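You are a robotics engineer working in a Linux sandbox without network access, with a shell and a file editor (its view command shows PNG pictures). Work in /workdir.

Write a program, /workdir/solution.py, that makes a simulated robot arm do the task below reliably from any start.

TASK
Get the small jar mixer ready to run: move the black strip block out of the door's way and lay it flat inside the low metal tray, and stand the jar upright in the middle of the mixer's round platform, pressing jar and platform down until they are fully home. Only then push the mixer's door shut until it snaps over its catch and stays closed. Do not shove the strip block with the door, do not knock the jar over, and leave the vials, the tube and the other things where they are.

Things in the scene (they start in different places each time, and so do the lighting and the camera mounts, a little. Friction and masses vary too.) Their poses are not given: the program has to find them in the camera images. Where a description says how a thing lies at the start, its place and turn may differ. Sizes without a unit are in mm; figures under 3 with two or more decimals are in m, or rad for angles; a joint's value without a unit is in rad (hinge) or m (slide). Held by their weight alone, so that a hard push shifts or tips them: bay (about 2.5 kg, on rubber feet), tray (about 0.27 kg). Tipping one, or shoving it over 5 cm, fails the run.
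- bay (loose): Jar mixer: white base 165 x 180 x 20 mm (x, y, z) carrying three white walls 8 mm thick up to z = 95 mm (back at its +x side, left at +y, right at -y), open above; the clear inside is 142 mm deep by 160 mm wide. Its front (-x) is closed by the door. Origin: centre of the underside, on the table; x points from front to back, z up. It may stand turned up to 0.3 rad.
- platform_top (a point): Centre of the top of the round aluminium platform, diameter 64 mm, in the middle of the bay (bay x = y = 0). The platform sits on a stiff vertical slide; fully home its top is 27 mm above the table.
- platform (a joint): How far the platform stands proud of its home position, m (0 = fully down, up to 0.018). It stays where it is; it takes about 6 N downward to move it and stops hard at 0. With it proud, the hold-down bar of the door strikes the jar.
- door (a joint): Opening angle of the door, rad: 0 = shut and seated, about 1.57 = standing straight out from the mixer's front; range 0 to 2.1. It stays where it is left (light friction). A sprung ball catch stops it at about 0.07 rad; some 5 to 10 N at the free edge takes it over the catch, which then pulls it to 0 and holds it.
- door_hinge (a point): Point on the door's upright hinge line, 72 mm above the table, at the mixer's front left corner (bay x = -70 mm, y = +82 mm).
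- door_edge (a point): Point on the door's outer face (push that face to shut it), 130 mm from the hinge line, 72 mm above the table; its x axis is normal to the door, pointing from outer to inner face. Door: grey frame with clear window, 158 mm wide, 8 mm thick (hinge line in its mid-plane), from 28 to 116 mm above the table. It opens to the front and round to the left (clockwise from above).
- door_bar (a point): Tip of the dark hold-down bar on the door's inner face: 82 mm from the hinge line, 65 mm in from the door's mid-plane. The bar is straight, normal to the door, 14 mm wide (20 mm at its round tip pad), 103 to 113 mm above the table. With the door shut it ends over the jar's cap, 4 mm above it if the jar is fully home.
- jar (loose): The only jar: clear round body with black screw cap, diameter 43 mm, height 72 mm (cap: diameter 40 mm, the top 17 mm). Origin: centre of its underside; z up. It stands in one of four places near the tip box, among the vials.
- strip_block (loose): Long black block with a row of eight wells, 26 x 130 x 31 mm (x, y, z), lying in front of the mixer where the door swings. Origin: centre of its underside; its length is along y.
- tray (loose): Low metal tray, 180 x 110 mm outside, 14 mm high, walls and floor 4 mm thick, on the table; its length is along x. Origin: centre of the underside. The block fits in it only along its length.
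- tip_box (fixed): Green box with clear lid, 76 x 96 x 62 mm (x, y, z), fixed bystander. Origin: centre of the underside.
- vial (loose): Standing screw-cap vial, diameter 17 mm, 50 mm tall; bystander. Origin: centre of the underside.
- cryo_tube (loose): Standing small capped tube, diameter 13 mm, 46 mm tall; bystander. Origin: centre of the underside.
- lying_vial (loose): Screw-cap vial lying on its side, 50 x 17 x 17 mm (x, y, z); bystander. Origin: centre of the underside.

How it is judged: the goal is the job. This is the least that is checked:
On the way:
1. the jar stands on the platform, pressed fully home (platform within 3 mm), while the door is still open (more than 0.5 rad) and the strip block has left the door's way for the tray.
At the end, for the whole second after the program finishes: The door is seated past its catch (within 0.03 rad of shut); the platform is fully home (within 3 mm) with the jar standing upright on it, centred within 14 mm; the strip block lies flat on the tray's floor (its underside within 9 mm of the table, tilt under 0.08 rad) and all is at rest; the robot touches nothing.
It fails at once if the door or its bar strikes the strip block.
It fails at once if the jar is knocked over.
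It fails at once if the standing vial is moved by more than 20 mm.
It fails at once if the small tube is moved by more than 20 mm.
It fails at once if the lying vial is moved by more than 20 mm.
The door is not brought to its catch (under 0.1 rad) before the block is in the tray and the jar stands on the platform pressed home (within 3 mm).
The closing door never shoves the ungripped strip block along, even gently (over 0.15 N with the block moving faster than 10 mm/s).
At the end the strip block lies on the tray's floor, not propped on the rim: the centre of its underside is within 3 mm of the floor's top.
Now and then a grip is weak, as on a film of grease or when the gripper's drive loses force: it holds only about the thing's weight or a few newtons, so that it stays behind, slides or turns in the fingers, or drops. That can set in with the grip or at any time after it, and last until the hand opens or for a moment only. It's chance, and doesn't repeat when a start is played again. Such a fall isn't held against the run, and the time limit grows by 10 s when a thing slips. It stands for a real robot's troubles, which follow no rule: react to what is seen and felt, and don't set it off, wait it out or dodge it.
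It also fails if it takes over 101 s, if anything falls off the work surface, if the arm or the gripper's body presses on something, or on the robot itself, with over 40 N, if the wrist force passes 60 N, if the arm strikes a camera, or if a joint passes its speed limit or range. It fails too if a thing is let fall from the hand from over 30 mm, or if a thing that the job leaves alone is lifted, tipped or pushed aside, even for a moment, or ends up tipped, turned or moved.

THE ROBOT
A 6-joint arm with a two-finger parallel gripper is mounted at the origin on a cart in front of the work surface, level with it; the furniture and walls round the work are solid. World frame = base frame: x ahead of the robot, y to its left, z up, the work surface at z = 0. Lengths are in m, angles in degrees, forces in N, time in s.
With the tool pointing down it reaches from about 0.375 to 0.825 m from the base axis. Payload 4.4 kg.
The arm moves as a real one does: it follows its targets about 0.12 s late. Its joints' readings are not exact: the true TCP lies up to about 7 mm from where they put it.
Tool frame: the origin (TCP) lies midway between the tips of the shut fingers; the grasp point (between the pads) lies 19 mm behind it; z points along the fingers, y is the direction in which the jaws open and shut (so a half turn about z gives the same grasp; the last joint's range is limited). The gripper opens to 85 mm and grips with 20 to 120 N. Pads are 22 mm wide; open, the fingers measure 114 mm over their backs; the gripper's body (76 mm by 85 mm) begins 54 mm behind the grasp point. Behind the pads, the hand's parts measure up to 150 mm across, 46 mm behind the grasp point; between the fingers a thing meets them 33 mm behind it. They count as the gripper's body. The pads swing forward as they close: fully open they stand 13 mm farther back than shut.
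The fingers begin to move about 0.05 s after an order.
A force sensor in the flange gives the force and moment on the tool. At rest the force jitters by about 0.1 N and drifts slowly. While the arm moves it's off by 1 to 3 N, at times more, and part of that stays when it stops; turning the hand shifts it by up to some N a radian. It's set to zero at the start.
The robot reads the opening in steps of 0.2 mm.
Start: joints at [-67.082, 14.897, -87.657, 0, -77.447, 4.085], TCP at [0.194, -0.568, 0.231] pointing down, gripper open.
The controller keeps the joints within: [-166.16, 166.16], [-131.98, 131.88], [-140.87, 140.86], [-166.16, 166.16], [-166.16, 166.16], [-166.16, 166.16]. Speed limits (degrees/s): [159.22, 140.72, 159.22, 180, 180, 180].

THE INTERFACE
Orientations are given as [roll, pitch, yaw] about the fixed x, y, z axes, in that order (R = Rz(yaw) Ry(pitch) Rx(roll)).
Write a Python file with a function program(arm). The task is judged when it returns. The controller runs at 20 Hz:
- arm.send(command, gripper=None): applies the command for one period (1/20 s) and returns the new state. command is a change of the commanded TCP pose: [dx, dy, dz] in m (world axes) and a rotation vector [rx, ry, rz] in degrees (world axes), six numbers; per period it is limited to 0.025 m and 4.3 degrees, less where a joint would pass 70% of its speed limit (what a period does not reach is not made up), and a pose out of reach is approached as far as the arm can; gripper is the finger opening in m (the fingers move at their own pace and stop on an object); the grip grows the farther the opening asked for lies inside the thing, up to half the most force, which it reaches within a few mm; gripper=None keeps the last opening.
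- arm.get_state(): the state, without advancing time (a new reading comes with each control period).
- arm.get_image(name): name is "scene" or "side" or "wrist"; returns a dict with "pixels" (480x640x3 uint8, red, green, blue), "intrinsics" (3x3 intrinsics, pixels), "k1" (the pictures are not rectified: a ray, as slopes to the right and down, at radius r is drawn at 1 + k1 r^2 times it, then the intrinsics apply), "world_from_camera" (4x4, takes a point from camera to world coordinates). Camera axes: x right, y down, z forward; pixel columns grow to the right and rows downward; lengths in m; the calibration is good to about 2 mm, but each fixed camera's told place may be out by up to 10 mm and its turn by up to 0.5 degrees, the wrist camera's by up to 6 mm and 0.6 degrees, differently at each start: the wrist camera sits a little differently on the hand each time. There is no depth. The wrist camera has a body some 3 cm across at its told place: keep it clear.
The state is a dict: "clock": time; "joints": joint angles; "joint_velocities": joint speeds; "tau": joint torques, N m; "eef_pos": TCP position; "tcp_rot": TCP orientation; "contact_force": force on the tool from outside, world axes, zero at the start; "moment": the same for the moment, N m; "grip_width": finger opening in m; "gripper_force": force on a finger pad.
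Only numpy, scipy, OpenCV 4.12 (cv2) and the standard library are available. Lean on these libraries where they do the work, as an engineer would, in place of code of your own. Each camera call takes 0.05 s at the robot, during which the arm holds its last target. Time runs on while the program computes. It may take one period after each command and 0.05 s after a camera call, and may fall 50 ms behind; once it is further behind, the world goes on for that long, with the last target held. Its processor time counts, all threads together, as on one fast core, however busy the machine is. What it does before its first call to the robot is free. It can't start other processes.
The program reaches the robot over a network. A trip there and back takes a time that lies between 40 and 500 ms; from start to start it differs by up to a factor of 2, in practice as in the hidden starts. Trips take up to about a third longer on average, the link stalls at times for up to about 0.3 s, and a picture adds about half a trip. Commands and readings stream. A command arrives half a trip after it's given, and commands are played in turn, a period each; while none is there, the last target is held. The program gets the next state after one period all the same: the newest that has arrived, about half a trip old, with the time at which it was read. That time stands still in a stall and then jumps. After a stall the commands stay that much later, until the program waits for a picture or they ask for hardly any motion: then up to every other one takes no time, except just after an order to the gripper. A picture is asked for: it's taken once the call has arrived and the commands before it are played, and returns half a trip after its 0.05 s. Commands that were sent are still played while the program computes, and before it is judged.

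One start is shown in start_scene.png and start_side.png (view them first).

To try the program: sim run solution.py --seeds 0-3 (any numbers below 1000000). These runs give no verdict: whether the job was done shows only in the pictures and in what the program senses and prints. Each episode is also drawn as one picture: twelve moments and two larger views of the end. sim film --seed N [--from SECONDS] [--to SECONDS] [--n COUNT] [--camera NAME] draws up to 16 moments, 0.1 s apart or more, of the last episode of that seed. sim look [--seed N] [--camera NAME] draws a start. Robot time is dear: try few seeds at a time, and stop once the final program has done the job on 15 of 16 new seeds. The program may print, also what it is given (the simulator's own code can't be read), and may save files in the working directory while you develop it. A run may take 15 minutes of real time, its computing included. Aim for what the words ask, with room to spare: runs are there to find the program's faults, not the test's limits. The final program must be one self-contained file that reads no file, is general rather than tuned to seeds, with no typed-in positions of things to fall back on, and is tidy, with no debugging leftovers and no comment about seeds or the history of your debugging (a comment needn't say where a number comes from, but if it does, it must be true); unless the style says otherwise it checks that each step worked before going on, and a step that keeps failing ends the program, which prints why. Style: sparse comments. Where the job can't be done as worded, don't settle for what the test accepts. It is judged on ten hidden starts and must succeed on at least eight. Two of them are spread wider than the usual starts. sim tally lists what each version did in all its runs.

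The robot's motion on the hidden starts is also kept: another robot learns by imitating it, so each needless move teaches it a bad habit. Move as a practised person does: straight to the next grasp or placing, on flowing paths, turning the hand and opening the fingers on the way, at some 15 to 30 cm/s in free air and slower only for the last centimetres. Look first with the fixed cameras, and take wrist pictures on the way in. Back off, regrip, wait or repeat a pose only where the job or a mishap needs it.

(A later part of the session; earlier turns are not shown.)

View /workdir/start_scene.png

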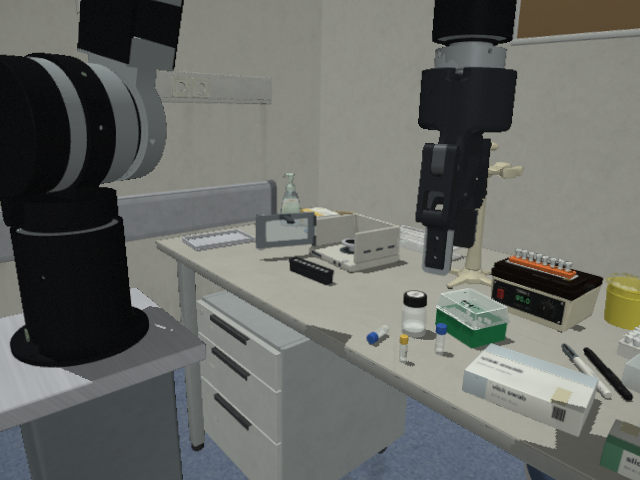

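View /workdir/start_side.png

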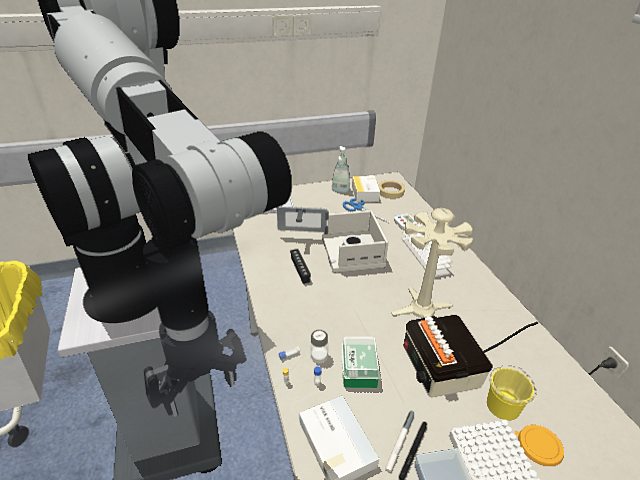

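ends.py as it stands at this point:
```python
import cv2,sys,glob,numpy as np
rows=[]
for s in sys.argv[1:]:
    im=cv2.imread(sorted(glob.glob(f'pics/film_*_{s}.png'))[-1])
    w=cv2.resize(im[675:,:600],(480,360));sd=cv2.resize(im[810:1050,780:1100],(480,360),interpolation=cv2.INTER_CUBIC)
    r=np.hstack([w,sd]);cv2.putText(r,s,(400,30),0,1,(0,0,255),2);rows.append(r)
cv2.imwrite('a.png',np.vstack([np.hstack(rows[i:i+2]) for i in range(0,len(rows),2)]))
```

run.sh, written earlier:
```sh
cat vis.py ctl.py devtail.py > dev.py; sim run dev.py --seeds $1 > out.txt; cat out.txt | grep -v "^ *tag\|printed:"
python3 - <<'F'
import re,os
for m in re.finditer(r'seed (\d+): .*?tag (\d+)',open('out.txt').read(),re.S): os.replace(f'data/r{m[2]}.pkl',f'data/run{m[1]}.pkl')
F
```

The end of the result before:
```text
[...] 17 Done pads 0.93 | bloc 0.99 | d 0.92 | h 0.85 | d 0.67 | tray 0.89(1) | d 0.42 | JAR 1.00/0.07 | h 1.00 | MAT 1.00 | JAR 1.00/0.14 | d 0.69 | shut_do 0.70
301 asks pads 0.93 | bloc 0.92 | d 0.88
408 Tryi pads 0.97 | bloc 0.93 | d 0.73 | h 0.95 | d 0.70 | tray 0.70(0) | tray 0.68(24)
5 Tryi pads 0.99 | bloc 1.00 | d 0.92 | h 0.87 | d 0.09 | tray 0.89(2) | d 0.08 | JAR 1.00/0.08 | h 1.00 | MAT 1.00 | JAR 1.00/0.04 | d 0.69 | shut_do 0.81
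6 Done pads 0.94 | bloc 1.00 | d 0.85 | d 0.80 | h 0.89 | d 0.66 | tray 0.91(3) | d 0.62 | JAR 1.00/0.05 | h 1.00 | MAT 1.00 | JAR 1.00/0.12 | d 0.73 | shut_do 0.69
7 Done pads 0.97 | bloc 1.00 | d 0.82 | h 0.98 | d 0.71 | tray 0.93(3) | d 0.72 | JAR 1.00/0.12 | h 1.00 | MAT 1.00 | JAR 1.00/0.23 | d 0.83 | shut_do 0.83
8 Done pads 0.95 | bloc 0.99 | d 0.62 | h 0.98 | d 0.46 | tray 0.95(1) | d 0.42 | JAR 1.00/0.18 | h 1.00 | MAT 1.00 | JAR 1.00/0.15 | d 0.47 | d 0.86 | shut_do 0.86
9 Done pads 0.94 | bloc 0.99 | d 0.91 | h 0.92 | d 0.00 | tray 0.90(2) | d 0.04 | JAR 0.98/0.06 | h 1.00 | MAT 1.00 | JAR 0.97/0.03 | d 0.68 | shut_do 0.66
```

```bash
cd /workdir && sim run solution.py --seeds 408,500-504 | grep -v "printed:\|drawn"; python3 ends.py 408 500 501 502 503 504
```

View /workdir/a.png

```text
seed 408: ran (30.44 s, 0.82 s of it while the program computed)
  peaks (forces smoothed over 0.04 s; joint_speed as a share of its limit): {'wrist_N': 40.29, 'joint_speed': 0.29}
    Done: block in the tray, jar pressed home, door shut.
seed 500: ran (34.36 s, 0.59 s of it while the program computed)
  peaks (forces smoothed over 0.04 s; joint_speed as a share of its limit): {'wrist_N': 21.19, 'joint_speed': 0.28}
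    Trying to lay the strip block in the tray: the block slipped from the fingers
    Done: block in the tray, jar pressed home, door shut.
seed 501: ran (35.02 s, 0.77 s of it while the program computed)
  peaks (forces smoothed over 0.04 s; joint_speed as a share of its limit): {'wrist_N': 27.08, 'joint_speed': 0.37}
    Trying to lay the strip block in the tray: the block slipped from the fingers
    Done: block in the tray, jar pressed home, door shut.
seed 502: ran (32.02 s, 0.6 s of it while the program computed)
  peaks (forces smoothed over 0.04 s; joint_speed as a share of its limit): {'wrist_N': 33.37, 'joint_speed': 0.33}
    Done: block in the tray, jar pressed home, door shut.
seed 503: ran (30.67 s, 0.58 s of it while the program computed)
  peaks (forces smoothed over 0.04 s; joint_speed as a share of its limit): {'wrist_N': 23.47, 'joint_speed': 0.24}
    Done: block in the tray, jar pressed home, door shut.
seed 504: stopped at 24.95 s: the force at the wrist passed 60 N (24.95 s, 0.63 s of it while the program computed)
  peaks (forces smoothed over 0.04 s; joint_speed as a share of its limit): {'wrist_N': 60.43, 'joint_speed': 0.26}
    Trying to lay the strip block in the tray: the block slipped from the fingers
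6 run
```

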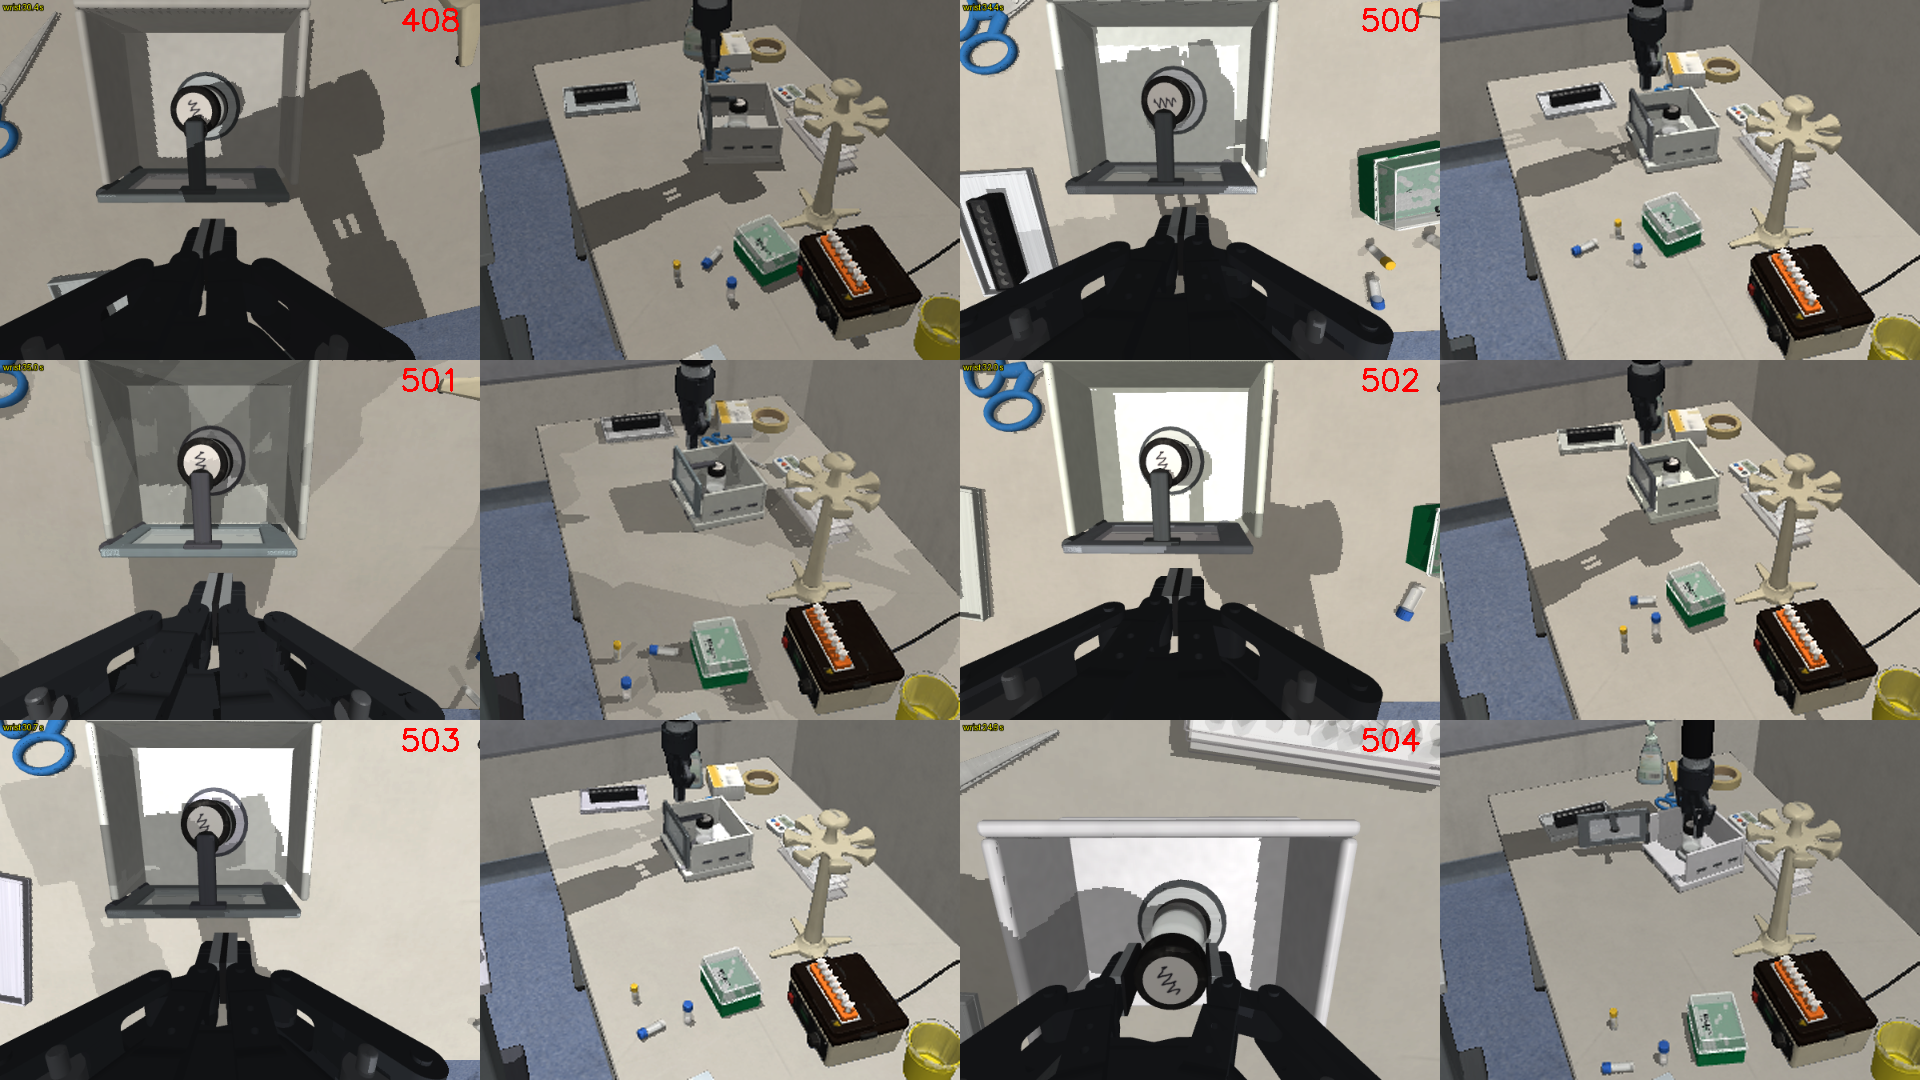

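```bash
cd /workdir && sim film --seed 504 --from 20.4 --to 24.95 --n 16 --camera wrist; sim film --seed 504 --from 5 --to 9.5 --n 16 --camera wrist;  sim film --seed 501 --from 5 --to 9.5 --n 16 --camera wrist; sim tally | tail -3
```

```text
picture: /workdir/pics/part_1_504.png
picture: /workdir/pics/part_2_504.png
picture: /workdir/pics/part_3_501.png
version 16, solution.py: 12 runs, on seeds 301,400-410; peak wrist force 32 N, highest fall 0 mm, largest shift of a thing to be left alone 0 mm
version 17, dev.py: 1 runs, on seeds 408; peak wrist force 22 N, highest fall 0 mm, largest shift of a thing to be left alone 0 mm
version 18, solution.py as it stands: 6 runs, on seeds 408,500-504; peak wrist force 60 N, highest fall 0 mm, largest shift of a thing to be left alone 0 mm
```

View /workdir/pics/part_1_504.png

View /workdir/pics/part_2_504.png

View /workdir/pics/part_3_501.png

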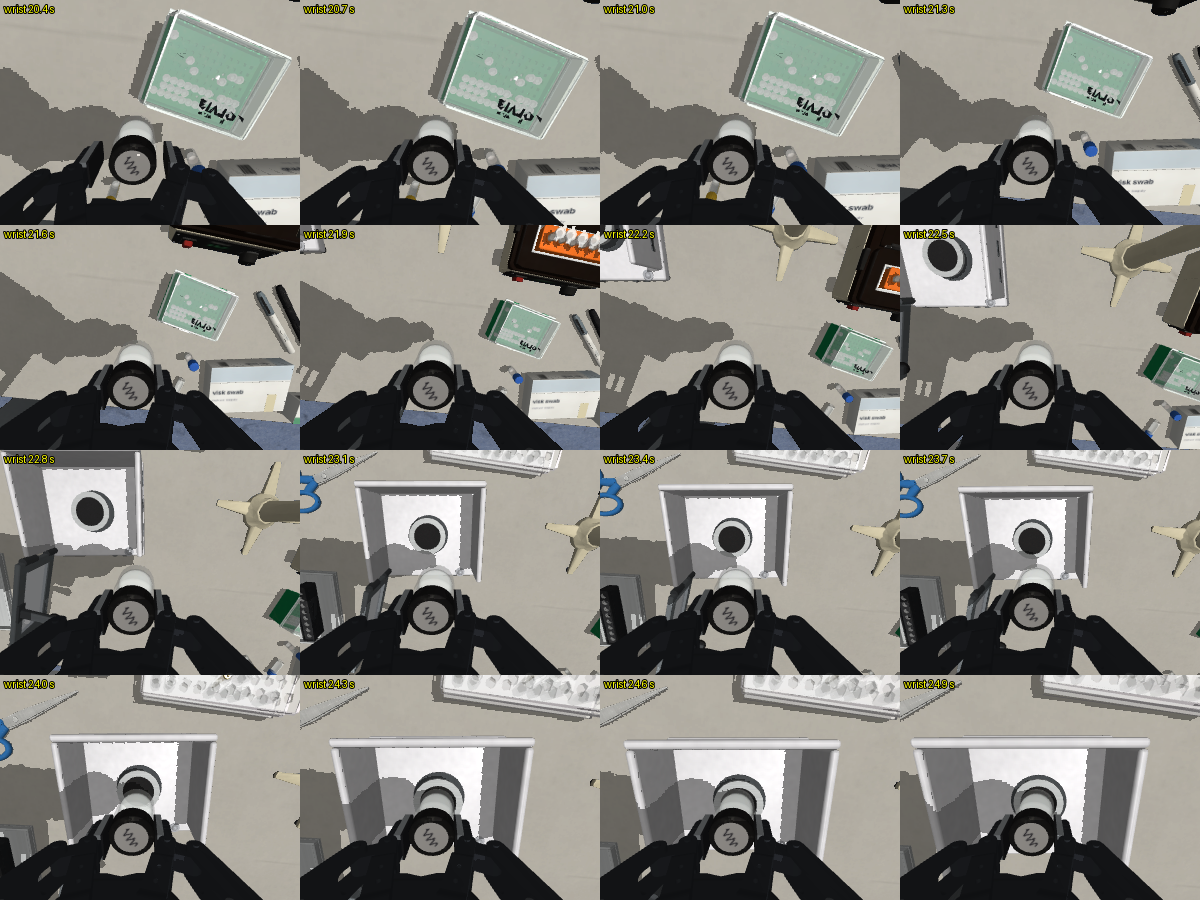

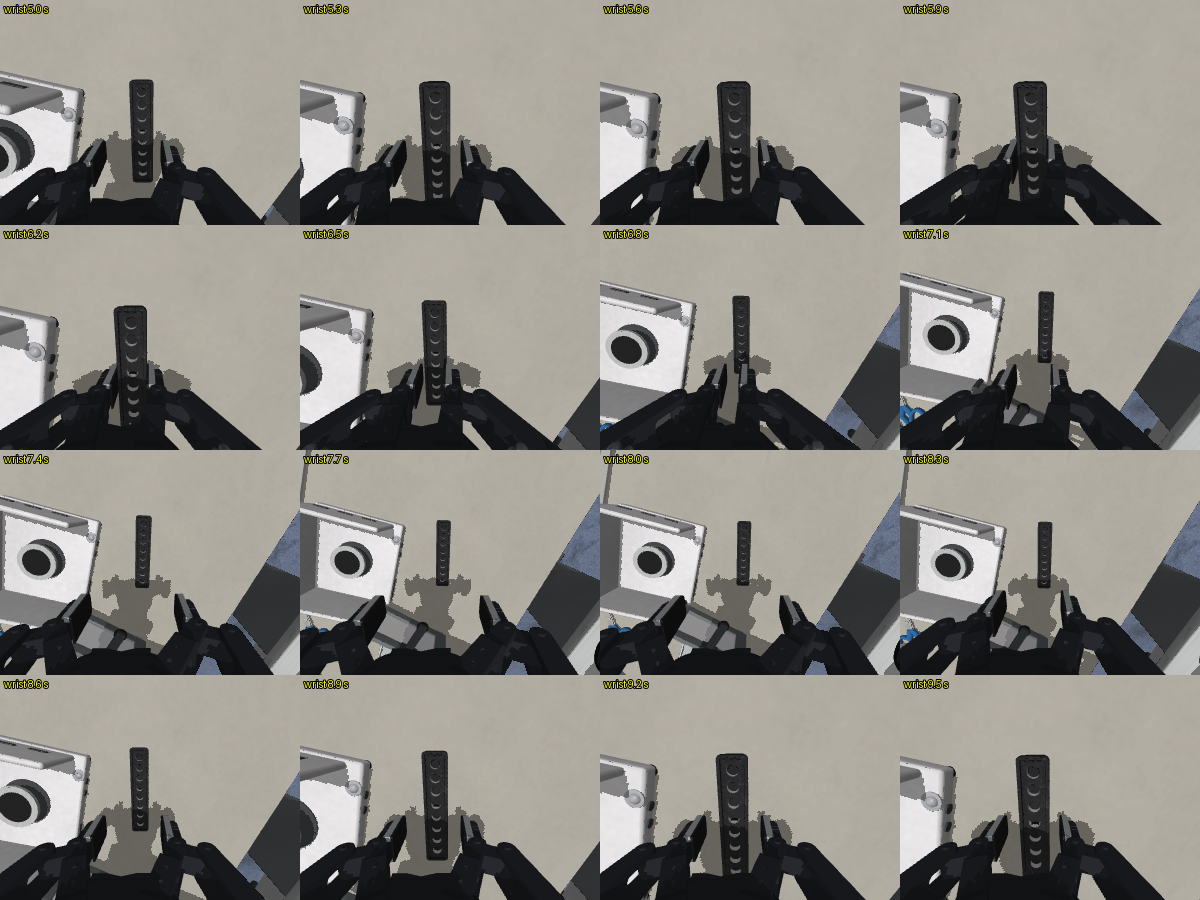

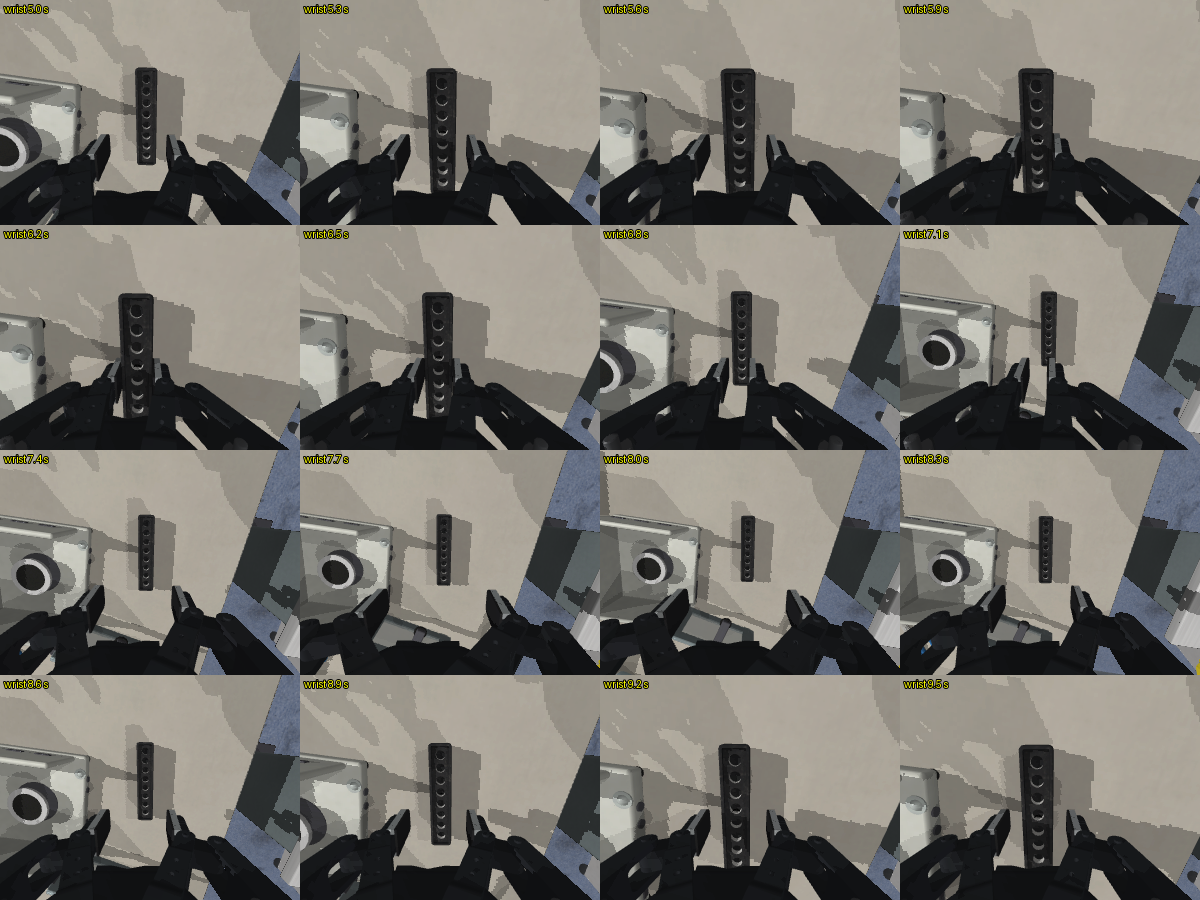

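```bash
cd /workdir && cat lg.py; cat > ex.py <<'E'
_wrap('locate_platform',lambda s,r:(r,s.bay,s.jar))
E
bash run.sh 504,408 ex.py
```

```text
import pickle,sys,numpy as np
np.set_printoptions(precision=1,suppress=True,linewidth=200,floatmode='fixed')
ims,log,s0=pickle.load(open(f'data/run{sys.argv[1]}.pkl','rb'))
a,b=map(float,sys.argv[2:4]);k=int(sys.argv[4]) if len(sys.argv)>4 else 1
print([(i['name'],i['t0'],i['state']['clock']) for i in ims])
for st,c,g in [l for l in log if a<=l[0]['clock']<=b][::k]:
    print('%.2f'%st['clock'],(s0['eef_pos']+c[:3])*1e3,st['eef_pos']*1e3,'yaw %.0f'%st['tcp_rot'][2],st['contact_force'],'g %.1f %.1f %.1f'%(g*1e3,st['grip_width']*1e3,st['gripper_force']))
seed 504: ran (30.67 s, 0.71 s of it while the program computed)
  peaks : {'wrist_N': 28.02, 'joint_speed': 0.27}
    . survey (([0.7203, 0.0359, 0.    , 0.1252]), (1.81), 0.81, ([0.515 , 0.2709, 0.    , 0.3   ]))
    . locate_tray (([0.5187, 0.2755, 0.    , 0.0386]), (1.86), 0.68, (0.07))
    . block_in_tray [0.0017 0.0018 0.004 ]
    . locate_platform ((0.014741623210040435), ([0.7199, 0.037 , 0.    , 0.1299]), ([ 0.4926, -0.3763,  0.    ,  0.    ]))
    . seat_jar [ 0.0011 -0.      0.0283]
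    . shut_door ((0.0), ([0.0002, 0.0008, 0.0283]))
    Done: block in the tray, jar pressed home, door shut.
seed 408: ran (30.5 s, 0.85 s of it while the program computed)
  peaks : {'wrist_N': 28.3, 'joint_speed': 0.29}
    . survey (([ 0.7152,  0.0223,  0.    , -0.2562]), (1.66), 0.73, ([ 0.465 ,  0.2873,  0.    , -0.15  ]))
    . locate_tray (([0.4555, 0.2636, 0.    , 2.998 ]), (1.69), 0.71, (0.051))
    . block_in_tray [-0.0014 -0.0009  0.004 ]
    . locate_platform ((0.011505917512959662), ([ 0.7133,  0.0173,  0.    , -0.2821]), ([ 0.4607, -0.3969,  0.    ,  0.    ]))
    . seat_jar [-0.0001  0.0015  0.029 ]
    . shut_door ((-0.001), ([-0.0018,  0.001 ,  0.029 ]))
    Done: block in the tray, jar pressed home, door shut.
seed 408 drawn, picture: /workdir/pics/film_78_408.png
seed 504 drawn, picture: /workdir/pics/film_78_504.png
2 run
```

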